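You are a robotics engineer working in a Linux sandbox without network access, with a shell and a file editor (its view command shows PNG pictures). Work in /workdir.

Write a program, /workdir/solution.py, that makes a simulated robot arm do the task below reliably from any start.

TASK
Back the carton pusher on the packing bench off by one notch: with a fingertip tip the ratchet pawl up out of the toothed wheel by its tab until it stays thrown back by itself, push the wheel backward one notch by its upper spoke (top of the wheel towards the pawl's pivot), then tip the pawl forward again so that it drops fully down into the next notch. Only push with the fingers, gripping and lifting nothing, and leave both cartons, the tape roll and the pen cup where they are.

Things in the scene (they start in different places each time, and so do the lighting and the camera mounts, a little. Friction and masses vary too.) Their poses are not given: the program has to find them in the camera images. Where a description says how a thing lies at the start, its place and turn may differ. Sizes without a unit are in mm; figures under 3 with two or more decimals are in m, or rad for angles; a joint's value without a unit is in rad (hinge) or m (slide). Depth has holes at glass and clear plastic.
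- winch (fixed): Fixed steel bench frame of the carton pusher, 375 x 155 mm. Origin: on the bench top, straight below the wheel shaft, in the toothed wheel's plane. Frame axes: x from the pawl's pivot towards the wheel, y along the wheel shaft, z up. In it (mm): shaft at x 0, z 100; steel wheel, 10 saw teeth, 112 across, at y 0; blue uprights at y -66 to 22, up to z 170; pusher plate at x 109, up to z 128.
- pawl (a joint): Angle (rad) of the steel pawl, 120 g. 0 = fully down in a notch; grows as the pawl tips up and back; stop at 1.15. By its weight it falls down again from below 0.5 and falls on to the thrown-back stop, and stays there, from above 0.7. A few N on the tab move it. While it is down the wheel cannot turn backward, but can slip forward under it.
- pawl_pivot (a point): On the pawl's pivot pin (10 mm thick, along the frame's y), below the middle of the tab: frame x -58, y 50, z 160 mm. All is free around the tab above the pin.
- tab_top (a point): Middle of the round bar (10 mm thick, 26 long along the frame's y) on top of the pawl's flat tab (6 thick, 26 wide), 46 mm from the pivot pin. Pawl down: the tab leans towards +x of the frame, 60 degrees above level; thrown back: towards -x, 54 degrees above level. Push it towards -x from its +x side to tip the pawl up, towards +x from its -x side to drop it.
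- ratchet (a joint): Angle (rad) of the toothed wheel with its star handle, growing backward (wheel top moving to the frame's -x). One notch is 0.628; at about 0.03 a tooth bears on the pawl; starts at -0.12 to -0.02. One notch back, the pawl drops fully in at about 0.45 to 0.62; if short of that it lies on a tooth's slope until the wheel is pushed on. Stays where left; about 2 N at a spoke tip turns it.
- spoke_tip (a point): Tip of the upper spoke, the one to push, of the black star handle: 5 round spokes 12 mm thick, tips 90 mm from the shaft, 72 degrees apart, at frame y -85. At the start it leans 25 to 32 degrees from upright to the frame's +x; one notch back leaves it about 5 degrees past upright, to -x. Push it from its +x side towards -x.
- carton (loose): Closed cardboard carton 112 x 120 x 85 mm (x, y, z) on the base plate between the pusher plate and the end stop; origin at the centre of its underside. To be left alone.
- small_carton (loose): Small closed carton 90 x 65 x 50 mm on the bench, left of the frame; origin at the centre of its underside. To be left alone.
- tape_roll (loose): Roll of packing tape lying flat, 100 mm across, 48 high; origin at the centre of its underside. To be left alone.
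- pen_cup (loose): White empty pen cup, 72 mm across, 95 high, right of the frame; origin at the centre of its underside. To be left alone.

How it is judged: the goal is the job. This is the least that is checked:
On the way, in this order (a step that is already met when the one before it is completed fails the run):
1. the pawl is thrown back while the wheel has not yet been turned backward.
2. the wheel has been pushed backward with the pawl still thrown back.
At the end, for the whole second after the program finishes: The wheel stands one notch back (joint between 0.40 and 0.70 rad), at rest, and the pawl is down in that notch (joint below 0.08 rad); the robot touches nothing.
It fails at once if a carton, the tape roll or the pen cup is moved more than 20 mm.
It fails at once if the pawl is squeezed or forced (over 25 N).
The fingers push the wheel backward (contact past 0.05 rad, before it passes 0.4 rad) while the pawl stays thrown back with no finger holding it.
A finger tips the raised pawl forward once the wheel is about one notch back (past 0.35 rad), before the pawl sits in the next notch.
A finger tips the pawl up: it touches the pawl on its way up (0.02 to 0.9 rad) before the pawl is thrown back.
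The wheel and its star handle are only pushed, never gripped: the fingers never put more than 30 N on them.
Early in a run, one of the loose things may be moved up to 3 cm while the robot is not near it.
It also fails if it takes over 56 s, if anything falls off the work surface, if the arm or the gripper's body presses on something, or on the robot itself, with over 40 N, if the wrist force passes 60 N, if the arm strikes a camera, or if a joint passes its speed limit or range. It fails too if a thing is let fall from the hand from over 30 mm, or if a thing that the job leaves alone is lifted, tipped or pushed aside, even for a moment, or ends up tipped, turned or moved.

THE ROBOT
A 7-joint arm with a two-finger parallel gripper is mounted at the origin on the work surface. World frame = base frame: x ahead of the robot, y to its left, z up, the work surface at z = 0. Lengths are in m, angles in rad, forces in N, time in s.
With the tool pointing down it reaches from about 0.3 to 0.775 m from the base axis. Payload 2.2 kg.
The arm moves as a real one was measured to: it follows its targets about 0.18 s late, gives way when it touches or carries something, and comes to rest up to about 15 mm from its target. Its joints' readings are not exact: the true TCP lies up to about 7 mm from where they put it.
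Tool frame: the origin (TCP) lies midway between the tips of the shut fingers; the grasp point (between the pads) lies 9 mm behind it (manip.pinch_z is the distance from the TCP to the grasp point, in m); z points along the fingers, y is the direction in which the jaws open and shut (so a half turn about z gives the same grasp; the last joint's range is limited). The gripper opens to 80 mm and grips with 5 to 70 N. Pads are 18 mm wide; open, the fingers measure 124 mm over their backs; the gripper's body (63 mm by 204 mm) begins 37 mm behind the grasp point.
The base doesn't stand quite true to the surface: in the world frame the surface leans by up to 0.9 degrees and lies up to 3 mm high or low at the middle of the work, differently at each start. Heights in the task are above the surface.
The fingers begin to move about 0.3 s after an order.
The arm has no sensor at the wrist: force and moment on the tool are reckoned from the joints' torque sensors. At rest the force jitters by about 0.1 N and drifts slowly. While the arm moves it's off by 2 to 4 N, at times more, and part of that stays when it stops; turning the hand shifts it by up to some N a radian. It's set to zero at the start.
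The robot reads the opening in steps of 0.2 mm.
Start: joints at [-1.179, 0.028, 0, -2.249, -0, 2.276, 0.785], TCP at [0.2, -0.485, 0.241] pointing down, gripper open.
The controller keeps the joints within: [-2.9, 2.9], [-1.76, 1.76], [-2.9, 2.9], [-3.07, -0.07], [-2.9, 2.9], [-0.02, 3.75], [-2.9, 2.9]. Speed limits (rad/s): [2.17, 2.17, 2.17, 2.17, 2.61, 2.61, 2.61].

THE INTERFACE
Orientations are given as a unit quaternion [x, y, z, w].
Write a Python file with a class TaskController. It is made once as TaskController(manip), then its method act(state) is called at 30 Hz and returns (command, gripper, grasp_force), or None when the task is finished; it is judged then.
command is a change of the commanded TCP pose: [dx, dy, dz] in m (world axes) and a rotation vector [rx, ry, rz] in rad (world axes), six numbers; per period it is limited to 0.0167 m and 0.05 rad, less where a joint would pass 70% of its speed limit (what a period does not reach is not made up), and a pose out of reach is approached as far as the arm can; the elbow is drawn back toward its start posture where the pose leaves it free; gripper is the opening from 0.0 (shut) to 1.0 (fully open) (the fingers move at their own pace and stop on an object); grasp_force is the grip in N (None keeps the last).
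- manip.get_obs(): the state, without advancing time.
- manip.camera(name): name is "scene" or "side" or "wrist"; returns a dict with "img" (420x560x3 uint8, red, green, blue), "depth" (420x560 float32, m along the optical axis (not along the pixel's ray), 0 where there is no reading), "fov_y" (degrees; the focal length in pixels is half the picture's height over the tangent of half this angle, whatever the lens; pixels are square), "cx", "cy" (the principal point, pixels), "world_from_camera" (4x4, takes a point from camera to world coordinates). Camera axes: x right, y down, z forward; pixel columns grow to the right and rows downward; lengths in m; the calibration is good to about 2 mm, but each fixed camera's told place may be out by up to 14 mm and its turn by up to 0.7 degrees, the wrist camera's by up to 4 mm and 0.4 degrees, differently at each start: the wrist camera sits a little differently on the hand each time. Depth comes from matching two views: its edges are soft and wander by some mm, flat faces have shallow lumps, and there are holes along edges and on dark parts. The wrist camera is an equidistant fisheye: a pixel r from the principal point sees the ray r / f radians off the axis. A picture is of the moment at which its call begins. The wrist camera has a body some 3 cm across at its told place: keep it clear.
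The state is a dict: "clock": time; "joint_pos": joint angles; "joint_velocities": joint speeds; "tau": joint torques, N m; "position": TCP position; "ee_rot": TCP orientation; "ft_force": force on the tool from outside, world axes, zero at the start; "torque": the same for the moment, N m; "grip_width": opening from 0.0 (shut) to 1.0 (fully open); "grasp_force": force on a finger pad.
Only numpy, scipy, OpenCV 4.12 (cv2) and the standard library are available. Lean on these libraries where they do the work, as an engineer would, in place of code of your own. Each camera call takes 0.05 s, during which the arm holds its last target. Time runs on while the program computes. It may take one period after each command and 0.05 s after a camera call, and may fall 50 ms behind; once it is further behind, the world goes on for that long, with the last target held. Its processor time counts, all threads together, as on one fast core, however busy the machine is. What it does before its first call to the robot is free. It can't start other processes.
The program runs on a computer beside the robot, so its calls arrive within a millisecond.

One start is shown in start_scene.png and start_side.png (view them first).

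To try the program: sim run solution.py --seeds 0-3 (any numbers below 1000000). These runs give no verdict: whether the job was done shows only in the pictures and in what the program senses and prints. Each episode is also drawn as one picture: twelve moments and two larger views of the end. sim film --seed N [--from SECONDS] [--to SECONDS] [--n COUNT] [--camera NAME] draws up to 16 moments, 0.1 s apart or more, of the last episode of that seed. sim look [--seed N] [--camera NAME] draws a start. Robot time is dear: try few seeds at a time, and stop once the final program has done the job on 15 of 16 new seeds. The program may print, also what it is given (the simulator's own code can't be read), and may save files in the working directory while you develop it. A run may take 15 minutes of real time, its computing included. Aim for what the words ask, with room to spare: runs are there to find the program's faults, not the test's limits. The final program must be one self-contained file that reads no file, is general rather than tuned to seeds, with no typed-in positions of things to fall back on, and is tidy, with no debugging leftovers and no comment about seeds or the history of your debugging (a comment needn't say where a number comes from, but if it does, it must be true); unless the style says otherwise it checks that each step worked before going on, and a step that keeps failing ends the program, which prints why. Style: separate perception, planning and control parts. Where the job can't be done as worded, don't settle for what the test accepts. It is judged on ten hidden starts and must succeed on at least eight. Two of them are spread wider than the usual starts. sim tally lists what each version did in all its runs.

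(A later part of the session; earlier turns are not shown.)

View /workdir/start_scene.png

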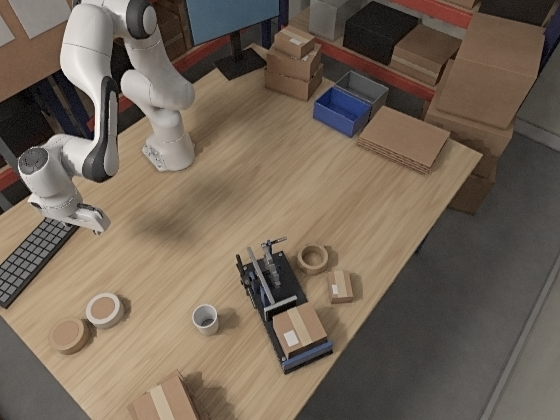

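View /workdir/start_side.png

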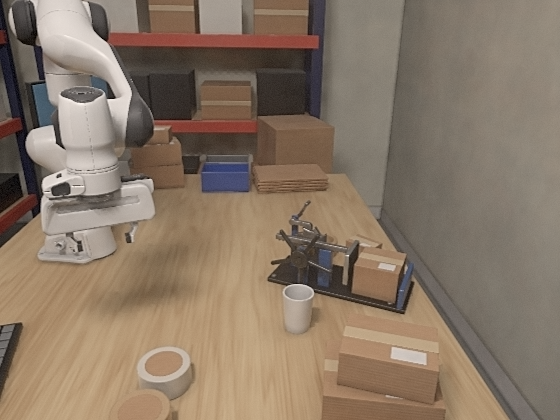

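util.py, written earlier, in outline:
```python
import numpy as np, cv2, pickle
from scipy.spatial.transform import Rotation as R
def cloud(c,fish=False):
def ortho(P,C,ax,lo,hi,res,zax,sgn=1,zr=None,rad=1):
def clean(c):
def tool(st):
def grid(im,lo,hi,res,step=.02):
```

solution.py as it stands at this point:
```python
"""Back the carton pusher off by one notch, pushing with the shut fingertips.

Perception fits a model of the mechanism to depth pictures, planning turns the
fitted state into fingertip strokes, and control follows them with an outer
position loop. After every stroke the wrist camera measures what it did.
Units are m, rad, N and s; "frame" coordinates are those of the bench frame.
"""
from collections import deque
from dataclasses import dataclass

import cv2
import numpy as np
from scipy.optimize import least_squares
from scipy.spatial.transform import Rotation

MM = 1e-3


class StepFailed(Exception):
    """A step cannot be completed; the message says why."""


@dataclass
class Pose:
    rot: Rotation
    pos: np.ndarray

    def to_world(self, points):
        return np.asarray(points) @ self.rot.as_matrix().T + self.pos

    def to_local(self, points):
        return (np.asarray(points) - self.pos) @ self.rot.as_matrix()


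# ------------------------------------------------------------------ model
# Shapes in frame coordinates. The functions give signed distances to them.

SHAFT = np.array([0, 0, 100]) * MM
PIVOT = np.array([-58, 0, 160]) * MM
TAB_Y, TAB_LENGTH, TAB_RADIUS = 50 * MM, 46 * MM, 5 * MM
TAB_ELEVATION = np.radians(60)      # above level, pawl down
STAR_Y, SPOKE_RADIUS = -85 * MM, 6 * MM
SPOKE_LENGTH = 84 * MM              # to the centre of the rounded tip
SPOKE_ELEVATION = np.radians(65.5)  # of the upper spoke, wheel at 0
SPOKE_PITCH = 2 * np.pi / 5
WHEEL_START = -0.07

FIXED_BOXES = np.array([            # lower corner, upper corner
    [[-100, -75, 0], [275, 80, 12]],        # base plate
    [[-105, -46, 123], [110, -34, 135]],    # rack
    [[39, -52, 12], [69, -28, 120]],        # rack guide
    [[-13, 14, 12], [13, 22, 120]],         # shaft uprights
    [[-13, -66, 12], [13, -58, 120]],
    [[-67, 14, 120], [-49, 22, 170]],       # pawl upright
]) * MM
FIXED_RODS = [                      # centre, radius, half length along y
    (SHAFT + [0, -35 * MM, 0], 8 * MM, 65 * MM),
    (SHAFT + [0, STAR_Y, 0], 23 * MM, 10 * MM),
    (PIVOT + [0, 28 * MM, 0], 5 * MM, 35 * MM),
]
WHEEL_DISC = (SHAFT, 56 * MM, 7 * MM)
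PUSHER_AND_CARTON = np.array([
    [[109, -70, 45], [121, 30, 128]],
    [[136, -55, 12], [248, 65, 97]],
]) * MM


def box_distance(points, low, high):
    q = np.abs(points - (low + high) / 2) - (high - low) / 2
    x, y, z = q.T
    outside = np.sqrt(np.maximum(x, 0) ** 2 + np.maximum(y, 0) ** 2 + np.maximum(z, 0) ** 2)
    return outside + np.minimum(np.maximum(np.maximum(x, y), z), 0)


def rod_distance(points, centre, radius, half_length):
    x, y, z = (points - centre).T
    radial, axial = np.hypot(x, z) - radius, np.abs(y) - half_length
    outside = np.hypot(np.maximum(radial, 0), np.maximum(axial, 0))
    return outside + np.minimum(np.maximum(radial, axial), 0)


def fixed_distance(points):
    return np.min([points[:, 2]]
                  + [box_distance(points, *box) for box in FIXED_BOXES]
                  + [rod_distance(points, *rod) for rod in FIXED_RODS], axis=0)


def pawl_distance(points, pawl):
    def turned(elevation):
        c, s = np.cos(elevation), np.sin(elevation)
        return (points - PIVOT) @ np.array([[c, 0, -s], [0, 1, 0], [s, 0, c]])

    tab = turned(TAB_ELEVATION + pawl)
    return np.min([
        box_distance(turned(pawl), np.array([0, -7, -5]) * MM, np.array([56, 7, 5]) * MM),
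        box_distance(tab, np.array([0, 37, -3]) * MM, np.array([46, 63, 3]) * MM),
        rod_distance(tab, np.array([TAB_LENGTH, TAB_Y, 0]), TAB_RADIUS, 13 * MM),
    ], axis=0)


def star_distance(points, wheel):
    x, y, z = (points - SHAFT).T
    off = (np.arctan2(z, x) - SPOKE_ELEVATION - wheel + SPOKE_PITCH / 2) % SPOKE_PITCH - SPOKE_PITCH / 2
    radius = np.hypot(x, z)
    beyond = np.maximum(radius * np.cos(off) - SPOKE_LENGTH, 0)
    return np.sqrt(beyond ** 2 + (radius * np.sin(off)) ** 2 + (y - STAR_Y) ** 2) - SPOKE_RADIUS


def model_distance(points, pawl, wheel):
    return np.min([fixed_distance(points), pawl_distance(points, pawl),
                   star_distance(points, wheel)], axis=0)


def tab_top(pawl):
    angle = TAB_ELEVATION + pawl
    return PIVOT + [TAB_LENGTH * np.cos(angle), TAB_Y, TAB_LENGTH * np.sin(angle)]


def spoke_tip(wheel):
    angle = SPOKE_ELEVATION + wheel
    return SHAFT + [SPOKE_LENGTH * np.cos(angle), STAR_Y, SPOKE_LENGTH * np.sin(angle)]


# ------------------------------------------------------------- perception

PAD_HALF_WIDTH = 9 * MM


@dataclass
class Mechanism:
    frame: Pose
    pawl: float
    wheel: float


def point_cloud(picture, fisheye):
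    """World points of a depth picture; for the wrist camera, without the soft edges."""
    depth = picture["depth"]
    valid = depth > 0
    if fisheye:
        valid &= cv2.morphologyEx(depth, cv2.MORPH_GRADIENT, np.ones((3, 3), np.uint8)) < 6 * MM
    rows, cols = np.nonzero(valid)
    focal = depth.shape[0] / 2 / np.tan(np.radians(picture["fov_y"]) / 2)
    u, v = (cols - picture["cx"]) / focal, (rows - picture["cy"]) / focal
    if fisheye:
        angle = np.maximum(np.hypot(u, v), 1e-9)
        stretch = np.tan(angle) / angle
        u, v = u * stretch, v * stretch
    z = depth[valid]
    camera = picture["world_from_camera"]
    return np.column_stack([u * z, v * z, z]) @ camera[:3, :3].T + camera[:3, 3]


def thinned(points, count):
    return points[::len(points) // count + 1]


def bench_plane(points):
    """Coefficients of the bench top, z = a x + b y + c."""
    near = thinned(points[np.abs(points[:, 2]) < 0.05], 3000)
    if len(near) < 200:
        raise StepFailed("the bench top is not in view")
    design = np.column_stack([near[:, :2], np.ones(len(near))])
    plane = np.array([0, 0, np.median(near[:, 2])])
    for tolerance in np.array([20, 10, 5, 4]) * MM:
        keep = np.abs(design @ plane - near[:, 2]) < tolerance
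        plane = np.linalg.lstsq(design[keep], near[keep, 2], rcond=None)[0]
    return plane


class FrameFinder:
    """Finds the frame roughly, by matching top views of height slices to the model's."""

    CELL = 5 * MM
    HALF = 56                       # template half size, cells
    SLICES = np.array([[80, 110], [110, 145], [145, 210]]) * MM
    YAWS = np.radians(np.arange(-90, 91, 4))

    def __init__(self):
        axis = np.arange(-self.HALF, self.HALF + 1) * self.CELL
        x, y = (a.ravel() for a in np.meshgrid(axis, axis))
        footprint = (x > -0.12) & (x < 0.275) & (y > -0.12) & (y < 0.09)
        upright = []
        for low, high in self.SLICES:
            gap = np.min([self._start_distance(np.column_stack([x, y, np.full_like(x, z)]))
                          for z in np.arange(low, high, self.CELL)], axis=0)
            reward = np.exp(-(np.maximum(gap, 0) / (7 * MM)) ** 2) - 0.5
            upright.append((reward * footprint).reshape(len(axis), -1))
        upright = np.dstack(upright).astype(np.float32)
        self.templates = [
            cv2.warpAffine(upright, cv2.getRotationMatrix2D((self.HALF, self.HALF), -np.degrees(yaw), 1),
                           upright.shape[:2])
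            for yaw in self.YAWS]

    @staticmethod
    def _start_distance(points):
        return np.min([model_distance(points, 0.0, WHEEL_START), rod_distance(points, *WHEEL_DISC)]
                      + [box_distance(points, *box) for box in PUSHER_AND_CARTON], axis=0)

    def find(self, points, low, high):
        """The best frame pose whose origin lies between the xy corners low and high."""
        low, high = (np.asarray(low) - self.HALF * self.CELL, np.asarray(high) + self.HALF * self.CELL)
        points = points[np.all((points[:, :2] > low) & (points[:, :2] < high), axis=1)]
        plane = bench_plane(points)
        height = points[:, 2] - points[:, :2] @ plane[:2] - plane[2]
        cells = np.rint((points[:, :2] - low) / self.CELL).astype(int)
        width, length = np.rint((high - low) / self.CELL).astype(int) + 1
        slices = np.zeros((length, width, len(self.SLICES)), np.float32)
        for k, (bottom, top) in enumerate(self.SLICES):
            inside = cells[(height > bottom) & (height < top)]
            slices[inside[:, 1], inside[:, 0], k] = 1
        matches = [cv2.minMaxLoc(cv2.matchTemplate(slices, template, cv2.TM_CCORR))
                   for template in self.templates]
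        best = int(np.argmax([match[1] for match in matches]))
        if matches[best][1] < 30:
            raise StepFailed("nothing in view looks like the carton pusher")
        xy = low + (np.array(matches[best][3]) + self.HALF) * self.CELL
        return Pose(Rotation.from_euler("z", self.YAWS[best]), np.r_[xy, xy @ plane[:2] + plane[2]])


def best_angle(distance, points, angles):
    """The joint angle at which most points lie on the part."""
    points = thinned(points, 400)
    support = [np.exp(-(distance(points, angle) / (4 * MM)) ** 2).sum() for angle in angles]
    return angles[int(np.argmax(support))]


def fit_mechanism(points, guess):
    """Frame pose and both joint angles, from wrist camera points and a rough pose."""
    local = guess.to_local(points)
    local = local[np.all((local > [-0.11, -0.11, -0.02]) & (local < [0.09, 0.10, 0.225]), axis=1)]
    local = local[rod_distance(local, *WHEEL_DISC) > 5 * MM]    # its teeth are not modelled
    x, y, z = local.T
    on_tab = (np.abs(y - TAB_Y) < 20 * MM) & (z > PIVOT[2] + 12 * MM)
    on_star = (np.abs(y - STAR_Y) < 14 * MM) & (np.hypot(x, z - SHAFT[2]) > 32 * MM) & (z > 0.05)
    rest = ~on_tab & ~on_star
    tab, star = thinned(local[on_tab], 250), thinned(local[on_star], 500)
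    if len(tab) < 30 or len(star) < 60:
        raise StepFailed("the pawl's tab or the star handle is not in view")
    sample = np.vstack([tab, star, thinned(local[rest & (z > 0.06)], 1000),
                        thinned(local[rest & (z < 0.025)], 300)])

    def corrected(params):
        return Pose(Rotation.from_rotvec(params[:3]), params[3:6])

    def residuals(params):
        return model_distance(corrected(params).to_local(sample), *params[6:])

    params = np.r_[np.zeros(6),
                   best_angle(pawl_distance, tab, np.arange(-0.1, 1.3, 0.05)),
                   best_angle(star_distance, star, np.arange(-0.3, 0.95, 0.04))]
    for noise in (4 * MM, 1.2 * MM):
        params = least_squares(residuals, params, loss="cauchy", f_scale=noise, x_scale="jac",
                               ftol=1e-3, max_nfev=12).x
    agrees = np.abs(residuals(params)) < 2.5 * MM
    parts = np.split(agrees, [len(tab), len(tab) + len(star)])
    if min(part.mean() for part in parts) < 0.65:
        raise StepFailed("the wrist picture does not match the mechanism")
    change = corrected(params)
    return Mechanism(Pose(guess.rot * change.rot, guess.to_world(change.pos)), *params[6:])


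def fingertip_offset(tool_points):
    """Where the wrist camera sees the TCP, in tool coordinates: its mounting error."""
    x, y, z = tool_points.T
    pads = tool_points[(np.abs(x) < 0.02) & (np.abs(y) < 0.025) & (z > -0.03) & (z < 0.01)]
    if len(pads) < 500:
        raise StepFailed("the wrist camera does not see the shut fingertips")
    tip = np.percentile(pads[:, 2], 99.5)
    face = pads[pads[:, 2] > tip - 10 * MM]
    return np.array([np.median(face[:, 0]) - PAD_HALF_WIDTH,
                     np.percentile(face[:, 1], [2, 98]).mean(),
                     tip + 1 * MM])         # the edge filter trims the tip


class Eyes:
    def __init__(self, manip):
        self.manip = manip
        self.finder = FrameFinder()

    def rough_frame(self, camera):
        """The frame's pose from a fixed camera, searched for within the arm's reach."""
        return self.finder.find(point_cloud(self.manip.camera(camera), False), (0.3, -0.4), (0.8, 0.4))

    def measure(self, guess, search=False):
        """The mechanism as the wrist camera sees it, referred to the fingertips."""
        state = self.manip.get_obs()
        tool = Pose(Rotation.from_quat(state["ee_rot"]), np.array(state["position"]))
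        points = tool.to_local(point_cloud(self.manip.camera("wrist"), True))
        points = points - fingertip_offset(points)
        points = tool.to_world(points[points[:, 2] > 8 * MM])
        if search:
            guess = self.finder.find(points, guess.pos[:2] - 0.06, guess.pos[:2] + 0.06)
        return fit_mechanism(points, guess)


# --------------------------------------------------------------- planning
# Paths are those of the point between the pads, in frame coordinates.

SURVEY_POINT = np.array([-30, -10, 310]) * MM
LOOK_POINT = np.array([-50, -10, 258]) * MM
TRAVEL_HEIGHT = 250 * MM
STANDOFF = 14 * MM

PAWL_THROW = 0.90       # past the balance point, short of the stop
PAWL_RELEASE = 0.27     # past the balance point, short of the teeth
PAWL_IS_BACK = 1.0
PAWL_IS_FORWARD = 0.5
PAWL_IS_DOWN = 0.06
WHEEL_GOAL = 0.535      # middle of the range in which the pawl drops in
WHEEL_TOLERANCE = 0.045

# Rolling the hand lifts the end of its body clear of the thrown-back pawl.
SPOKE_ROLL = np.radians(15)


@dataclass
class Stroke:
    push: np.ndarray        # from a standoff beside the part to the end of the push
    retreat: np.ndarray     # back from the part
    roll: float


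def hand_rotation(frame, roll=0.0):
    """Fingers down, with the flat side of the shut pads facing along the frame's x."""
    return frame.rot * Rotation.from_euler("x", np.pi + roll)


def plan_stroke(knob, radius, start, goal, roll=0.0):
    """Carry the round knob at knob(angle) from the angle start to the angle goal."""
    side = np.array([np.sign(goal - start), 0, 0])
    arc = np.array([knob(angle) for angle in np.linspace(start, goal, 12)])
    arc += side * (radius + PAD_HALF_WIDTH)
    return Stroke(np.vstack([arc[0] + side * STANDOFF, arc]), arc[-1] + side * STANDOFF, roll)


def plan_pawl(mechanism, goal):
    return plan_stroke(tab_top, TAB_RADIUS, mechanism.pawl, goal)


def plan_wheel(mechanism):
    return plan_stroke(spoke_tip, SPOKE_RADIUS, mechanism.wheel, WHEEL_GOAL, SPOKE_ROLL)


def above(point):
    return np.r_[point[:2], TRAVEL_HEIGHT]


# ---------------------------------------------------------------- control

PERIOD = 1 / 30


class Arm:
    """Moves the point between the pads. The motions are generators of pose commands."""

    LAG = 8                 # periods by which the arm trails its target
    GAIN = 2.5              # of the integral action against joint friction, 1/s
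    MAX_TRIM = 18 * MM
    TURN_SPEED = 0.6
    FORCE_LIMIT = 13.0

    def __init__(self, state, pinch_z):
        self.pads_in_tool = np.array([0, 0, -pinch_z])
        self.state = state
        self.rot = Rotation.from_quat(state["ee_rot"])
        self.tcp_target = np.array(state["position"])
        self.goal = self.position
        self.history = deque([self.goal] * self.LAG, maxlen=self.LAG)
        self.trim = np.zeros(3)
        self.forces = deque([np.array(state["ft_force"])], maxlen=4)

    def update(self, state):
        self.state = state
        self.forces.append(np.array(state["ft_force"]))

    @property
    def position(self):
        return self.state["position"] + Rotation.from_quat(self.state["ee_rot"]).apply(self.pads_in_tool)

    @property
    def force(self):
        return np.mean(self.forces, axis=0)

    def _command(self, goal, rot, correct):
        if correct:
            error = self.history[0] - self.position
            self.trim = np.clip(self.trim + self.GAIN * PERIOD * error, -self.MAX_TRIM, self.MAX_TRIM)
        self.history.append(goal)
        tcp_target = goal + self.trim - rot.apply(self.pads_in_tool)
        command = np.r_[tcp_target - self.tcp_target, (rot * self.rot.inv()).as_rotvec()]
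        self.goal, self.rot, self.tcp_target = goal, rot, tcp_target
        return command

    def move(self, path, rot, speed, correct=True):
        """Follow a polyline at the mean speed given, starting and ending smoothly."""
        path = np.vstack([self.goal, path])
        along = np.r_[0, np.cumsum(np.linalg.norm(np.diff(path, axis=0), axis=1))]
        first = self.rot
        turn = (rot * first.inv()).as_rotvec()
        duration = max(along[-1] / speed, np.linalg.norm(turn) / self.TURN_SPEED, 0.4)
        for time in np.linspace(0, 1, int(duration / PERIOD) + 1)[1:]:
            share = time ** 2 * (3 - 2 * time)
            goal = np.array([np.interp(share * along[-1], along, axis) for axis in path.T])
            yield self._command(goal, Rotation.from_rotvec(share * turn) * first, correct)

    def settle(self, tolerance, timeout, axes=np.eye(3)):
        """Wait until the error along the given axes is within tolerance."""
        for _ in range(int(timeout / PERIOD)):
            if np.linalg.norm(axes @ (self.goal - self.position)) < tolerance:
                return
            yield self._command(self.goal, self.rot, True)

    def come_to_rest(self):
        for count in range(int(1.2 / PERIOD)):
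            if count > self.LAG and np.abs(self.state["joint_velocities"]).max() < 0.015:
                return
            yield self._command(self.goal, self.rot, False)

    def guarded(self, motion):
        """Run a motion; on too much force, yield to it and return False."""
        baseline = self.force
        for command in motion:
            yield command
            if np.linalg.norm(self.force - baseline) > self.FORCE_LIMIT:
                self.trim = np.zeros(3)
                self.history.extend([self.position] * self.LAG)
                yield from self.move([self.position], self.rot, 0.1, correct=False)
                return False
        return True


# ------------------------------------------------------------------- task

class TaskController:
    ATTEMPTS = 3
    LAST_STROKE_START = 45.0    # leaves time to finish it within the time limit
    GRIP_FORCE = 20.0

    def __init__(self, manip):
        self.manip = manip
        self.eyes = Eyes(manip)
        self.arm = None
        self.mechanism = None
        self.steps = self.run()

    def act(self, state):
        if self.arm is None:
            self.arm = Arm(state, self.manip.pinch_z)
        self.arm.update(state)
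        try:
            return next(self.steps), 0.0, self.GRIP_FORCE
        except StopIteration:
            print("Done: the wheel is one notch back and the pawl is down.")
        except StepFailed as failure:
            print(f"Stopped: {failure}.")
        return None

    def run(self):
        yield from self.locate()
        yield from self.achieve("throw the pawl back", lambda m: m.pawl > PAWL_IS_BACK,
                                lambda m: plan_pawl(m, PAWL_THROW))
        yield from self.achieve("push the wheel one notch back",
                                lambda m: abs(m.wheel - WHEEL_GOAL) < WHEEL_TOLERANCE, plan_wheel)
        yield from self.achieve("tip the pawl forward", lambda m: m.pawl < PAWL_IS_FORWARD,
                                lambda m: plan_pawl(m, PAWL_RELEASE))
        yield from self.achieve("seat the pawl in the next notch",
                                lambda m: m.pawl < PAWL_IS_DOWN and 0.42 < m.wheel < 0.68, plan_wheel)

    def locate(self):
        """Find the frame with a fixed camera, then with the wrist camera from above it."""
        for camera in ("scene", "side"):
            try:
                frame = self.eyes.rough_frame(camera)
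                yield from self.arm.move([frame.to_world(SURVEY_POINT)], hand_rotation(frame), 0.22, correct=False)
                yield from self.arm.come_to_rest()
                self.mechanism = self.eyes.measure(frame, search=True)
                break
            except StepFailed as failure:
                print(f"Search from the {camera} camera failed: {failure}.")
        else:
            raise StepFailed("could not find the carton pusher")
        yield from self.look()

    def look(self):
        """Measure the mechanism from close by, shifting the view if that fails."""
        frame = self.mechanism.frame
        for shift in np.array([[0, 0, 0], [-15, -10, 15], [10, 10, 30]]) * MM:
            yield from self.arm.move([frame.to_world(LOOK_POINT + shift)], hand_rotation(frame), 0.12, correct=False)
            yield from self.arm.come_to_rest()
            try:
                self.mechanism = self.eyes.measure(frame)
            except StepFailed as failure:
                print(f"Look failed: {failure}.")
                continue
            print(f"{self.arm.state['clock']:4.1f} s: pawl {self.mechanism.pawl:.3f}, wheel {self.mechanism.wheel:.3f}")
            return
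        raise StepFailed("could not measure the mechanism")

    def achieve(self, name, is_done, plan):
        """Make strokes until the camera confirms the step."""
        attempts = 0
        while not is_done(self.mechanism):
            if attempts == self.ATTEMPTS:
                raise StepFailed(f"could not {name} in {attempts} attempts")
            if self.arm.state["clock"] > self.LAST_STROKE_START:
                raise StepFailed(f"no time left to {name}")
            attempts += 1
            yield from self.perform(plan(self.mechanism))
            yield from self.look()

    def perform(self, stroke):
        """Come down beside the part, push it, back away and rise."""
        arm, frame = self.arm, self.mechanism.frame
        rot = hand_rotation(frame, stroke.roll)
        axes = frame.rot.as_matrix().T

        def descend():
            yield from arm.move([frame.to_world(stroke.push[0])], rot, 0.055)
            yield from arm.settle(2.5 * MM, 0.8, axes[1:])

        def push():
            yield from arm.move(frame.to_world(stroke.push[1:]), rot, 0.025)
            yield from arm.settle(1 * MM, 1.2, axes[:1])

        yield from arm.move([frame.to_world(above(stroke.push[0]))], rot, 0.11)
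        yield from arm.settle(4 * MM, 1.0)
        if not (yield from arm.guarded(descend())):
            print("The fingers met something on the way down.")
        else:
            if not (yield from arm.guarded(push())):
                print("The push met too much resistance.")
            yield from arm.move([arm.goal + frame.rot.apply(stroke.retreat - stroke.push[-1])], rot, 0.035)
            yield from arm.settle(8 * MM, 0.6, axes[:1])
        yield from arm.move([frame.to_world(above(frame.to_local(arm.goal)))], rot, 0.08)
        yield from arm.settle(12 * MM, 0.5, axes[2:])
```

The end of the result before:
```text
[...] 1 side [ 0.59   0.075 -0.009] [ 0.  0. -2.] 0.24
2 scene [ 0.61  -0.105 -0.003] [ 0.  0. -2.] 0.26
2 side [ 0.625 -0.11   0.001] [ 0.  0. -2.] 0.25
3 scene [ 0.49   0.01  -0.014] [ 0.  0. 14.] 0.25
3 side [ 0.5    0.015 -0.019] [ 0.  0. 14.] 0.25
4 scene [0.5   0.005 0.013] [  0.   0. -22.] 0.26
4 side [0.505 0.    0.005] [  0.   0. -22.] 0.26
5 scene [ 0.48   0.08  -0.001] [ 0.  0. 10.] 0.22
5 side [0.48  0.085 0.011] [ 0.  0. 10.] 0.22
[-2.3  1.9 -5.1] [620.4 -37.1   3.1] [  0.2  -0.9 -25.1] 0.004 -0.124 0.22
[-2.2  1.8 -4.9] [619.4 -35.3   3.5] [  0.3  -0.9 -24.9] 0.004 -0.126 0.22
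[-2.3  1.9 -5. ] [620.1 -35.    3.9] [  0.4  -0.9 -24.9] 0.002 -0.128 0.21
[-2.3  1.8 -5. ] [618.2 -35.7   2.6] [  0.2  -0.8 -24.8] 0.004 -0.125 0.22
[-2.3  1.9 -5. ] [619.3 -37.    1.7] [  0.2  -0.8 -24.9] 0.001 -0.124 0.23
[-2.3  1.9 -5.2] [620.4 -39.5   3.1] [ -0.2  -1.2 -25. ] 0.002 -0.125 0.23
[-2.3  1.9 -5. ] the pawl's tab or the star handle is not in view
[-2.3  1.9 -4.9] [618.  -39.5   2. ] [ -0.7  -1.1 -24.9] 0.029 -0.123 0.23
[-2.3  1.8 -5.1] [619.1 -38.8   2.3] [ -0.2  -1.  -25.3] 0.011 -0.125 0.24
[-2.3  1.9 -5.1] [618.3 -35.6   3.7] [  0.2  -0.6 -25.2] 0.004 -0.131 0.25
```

```bash
cd /workdir; cat > dbg_tail.py <<'E'

import pickle, os
_T=TaskController
class _M:
    def __init__(s,m): s.m=m; s.pinch_z=m.pinch_z; s.pics=[]
    def get_obs(s): return s.m.get_obs()
    def camera(s,n):
        st=s.m.get_obs(); c=s.m.camera(n); s.pics.append(dict(c,st=st,name=n)); return c
class TaskController(_T):
    def __init__(s,m):
        super().__init__(_M(m)); s.log=[]
    def act(s,st):
        r=super().act(st)
        s.log.append((st,s.arm.position,s.arm.goal,s.arm.trim,s.mechanism and (s.mechanism.frame.rot.as_quat(),s.mechanism.frame.pos,s.mechanism.pawl,s.mechanism.wheel)))
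        if r is None:
            v=s.manip.pics[-1];t=Pose(Rotation.from_quat(v['st']['ee_rot']),v['st']['position'])
            f=s.mechanism.frame
            key='%d_%d'%tuple(np.round(f.pos[:2]*1000))
            print('frame',key,f.rot.as_euler('xyz',degrees=True).round(1),'tip',(1000*fingertip_offset(t.to_local(point_cloud(v,True)))).round(1))
            pickle.dump((s.manip.pics,s.log),open(f'data/run_{key}.pkl','wb'))
        return r
E
cat > pl.py <<'E'
from util import *
import sys
V,L=pickle.load(open(f'data/run_{sys.argv[1]}.pkl','rb'))
L=[l for l in L if l[4]]
t=np.array([l[0]['clock'] for l in L])
loc=lambda i:np.array([R.from_quat(l[4][0]).inv().apply(l[i]-l[4][1]) for l in L])*1000
p,g=loc(1),loc(2);Fr=R.from_quat(L[-1][4][0]).inv()
plot(t,[('x',np.c_[g[:,0],p[:,0]]),('y',np.c_[g[:,1],p[:,1]]),('z',np.c_[g[:,2],p[:,2]]),('err vs delayed',np.clip(p-np.r_[[g[0]]*8,g[:-8]],-10,10)),('trim',Fr.apply([l[3] for l in L])*1000),('f',Fr.apply([l[0]['ft_force'] for l in L]))])
ims=[v['img'][...,::-1] for v in V][:6];ims+=[0*ims[0]]*(6-len(ims))
cv2.imwrite('pics/z2.png',cv2.vconcat([cv2.hconcat(ims[:3]),cv2.hconcat(ims[3:])]))
E
cat solution.py dbg_tail.py > dbg.py; sim run dbg.py --seeds 0
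```

```text
seed 0: ran (32.61 s, 0.61 s of it while the program computed)
  peaks (forces smoothed over 0.04 s; joint_speed as a share of its limit): {'wrist_N': 5.01, 'joint_speed': 0.29}
  printed:
     6.2 s: pawl -0.002, wheel -0.127
    13.4 s: pawl 1.148, wheel -0.126
    24.1 s: pawl 1.141, wheel 0.513
    31.2 s: pawl 0.001, wheel 0.509
    Done: the wheel is one notch back and the pawl is down.
    frame 619_-35 [  0.3  -0.9 -25. ] tip [-2.4  1.9 -5.1]
seed 0 drawn, picture: /workdir/pics/film_8_0.png
1 run
```

```bash
cd /workdir; python3 pl.py 619_-35
```

View /workdir/pics/film_8_0.png

View /workdir/pics/z.png

View /workdir/pics/z2.png

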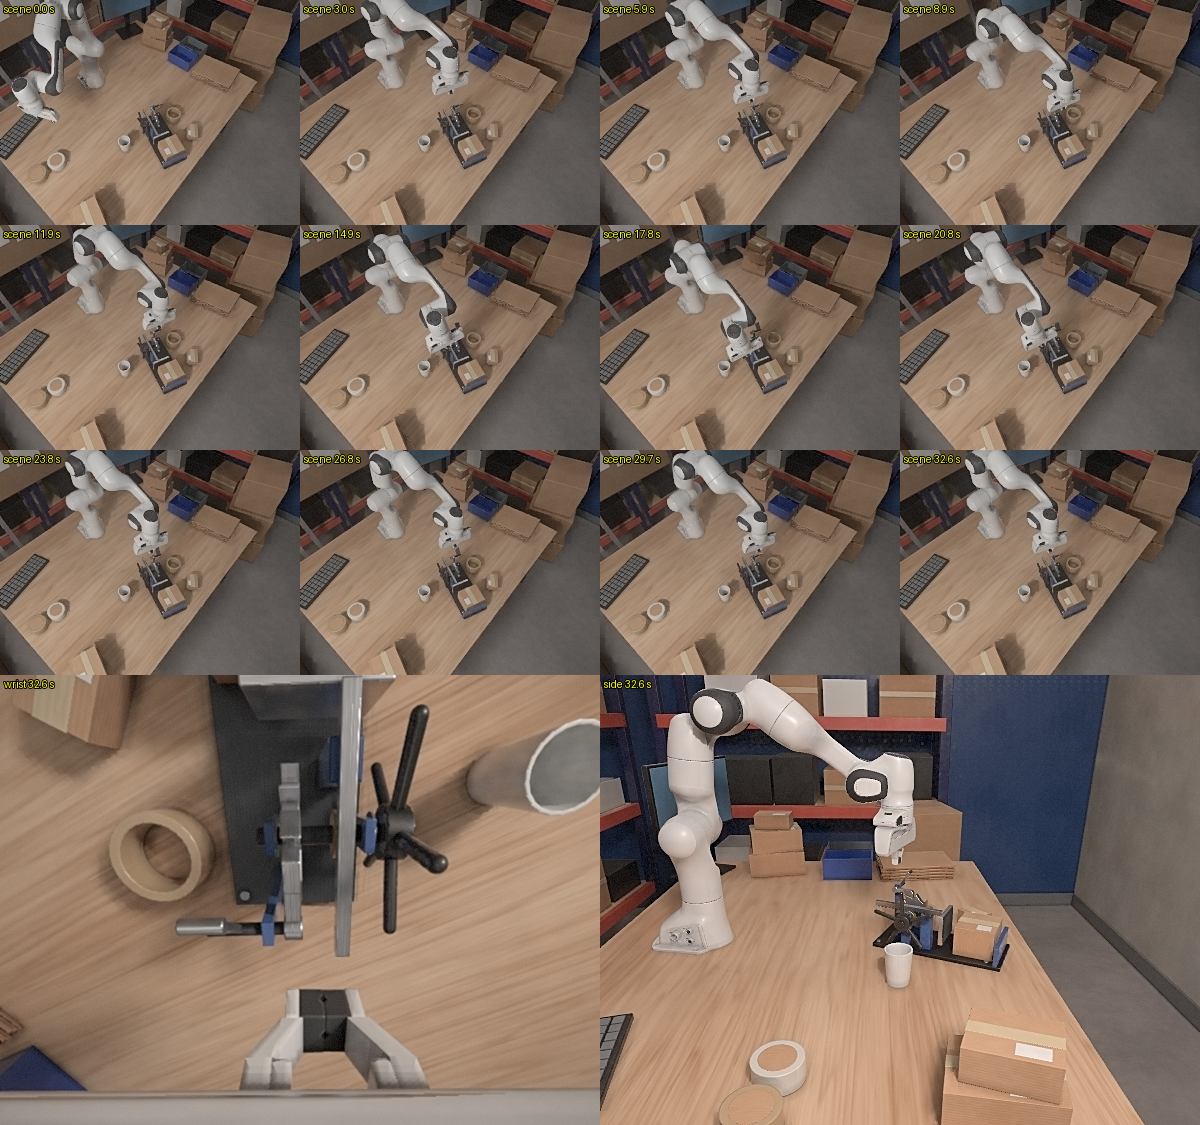

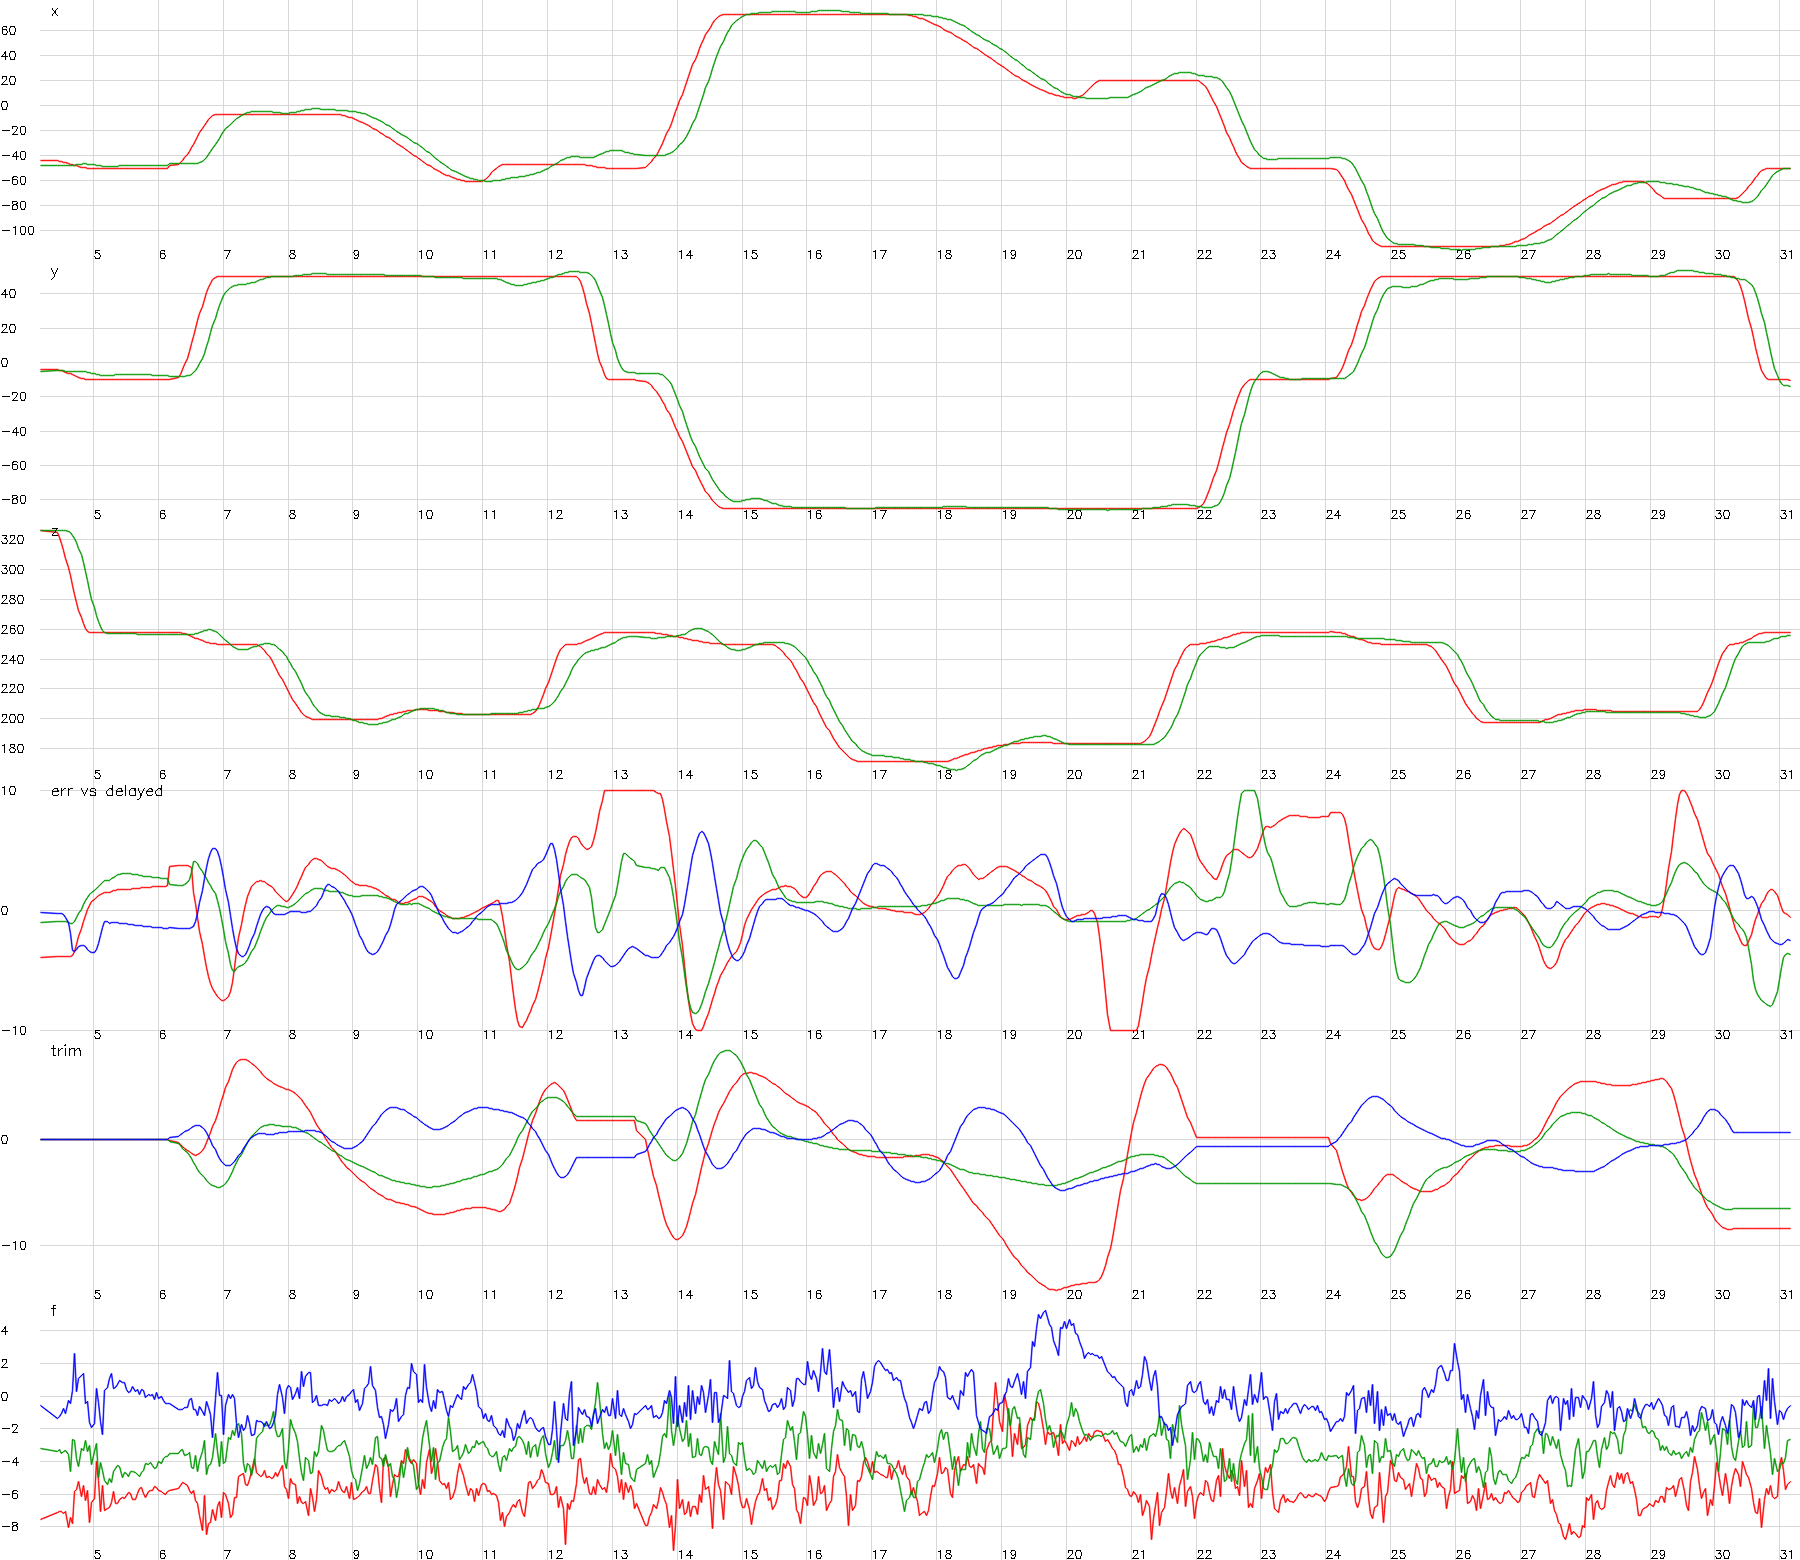

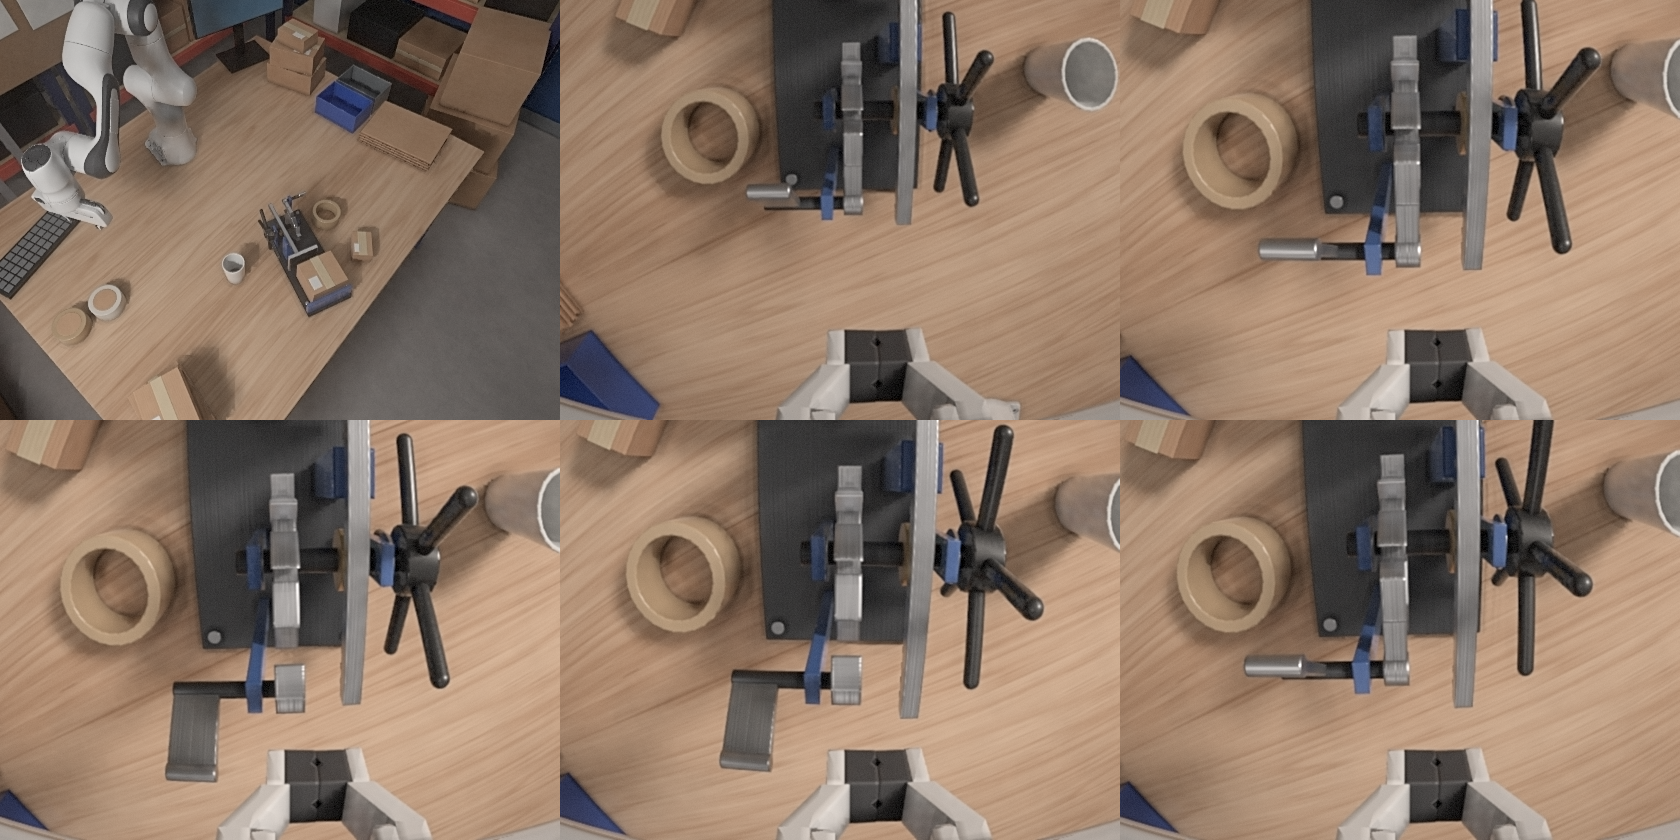

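```bash
cd /workdir; python3 - <<'E'
s=open('solution.py').read()
s=s.replace("STANDOFF = 14 * MM\n","STANDOFF = 14 * MM\nOVERLAP = 2.5 * MM      # pads held this much low, so that they cannot ride over a knob\n")
s=s.replace("    arc += side * (radius + PAD_HALF_WIDTH)\n","    arc += side * (radius + PAD_HALF_WIDTH) - [0, 0, OVERLAP]\n")
s=s.replace("""                self.trim = np.zeros(3)
                self.history.extend([self.position] * self.LAG)
""","""                self.goal, self.trim = self.goal + self.trim, np.zeros(3)
""")
s=s.replace("np.radians(65.5)  #","np.radians(65)    #")
open('solution.py','w').write(s)
E
cat solution.py dbg_tail.py > dbg.py; sim run dbg.py --seeds 1-4
```

```text
seed 1: ran (32.45 s, 0.55 s of it while the program computed)
  peaks (forces smoothed over 0.04 s; joint_speed as a share of its limit): {'wrist_N': 4.41, 'joint_speed': 0.28}
  printed:
     6.4 s: pawl 0.009, wheel -0.043
    13.5 s: pawl 1.140, wheel -0.043
    23.9 s: pawl 1.141, wheel 0.504
    31.0 s: pawl 0.009, wheel 0.505
    Done: the wheel is one notch back and the pawl is down.
    frame 594_76 [-0.6 -0.2  0.1] tip [-2.1 -2.1 -4.4]
seed 2: ran (31.56 s, 0.49 s of it while the program computed)
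  peaks (forces smoothed over 0.04 s; joint_speed as a share of its limit): {'wrist_N': 5.82, 'joint_speed': 0.39}
  printed:
     5.8 s: pawl 0.006, wheel -0.083
    12.9 s: pawl 1.139, wheel -0.085
    23.0 s: pawl 1.141, wheel 0.518
    30.1 s: pawl 0.002, wheel 0.516
    Done: the wheel is one notch back and the pawl is down.
    frame 620_-130 [-0.5 -0.7 -2.5] tip [-3.6  0.9 -3.5]
seed 3: ran (30.85 s, 0.62 s of it while the program computed)
  peaks (forces smoothed over 0.04 s; joint_speed as a share of its limit): {'wrist_N': 4.03, 'joint_speed': 0.31}
  printed:
     5.7 s: pawl 0.002, wheel -0.118
    12.7 s: pawl 1.134, wheel -0.120
    22.3 s: pawl 1.141, wheel 0.510
    29.4 s: pawl -0.000, wheel 0.513
    Done: the wheel is one notch back and the pawl is down.
    frame 496_2 [-0.8 -1.3 16.4] tip [ 0.1  0.7 -5.4]
seed 4: ran (31.87 s, 0.51 s of it while the program computed)
  peaks (forces smoothed over 0.04 s; joint_speed as a share of its limit): {'wrist_N': 4.29, 'joint_speed': 0.32}
  printed:
     6.0 s: pawl 0.010, wheel -0.048
    12.9 s: pawl 1.143, wheel -0.049
    23.2 s: pawl 1.143, wheel 0.499
    30.4 s: pawl 0.005, wheel 0.498
    Done: the wheel is one notch back and the pawl is down.
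    frame 516_-3 [ -0.6  -0.5 -19.5] tip [ 0.1  0.5 -0.6]
seed 1 drawn, picture: /workdir/pics/film_12_1.png
seed 2 drawn, picture: /workdir/pics/film_12_2.png
seed 3 drawn, picture: /workdir/pics/film_12_3.png
seed 4 drawn, picture: /workdir/pics/film_12_4.png
4 run
```

```bash
cd /workdir; cat > a3.py <<'E'
from util import *
import glob
rows=[]
for f in sorted(glob.glob('data/run_*.pkl')):
    V,L=pickle.load(open(f,'rb'));v=V[-1]
    P,m=cloud(v,True);T=tool(v['st']);Pa=(P-T[:3,3])@T[:3,:3]
    Pt=Pa[clean(v)];Pr=Pa[m]
    k=lambda P:P[(abs(P[:,0])<.02)&(abs(P[:,1])<.03)&(P[:,2]>-.05)&(P[:,2]<.01)]
    Pt=k(Pt);Pr=k(Pr)
    fx=np.median(Pt[Pt[:,2]>-.015,0]);yc=np.percentile(Pt[Pt[:,2]>-.015,1],[2,98]).mean()
    top=Pt[(Pt[:,0]<fx-.004)&(Pt[:,0]>fx-.013)&(abs(Pt[:,1]-yc)<.005)]
    print(f,np.round(1000*np.array([fx,yc,np.median(top[:,2]),np.percentile(Pt[:,2],99.8),np.percentile(Pr[:,2],99.8)]),1),len(top))
    q=Pr[abs(Pr[:,1]-yc)<.005];C=np.full((len(q),3),255,np.uint8)
    a=grid(ortho(q,C,(0,2),(-.02,-.03),(.02,.01),.00011,1,rad=2),(-.02,-.03),(.02,.01),.00011,.005)
    rows.append(cv2.vconcat([a,cv2.resize(v['img'][300:420,255:375,::-1],a.shape[:2],interpolation=cv2.INTER_CUBIC)]))
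cv2.imwrite('pics/z.png',cv2.hconcat(rows))
E
python3 a3.py
```

View /workdir/pics/z.png

```text
data/run_496_2.pkl [  9.1   0.7 -19.9  -6.1   4.3] 534
data/run_516_-3.pkl [  8.9   0.5 -15.1  -1.4   6.2] 621
data/run_594_76.pkl [  6.9  -2.1 -18.7  -5.2   5.1] 681
data/run_619_-35.pkl [  6.6   1.9 -19.7  -5.9   4.2] 600
data/run_620_-130.pkl [  5.4   0.9 -17.9  -4.3   3.6] 446
```

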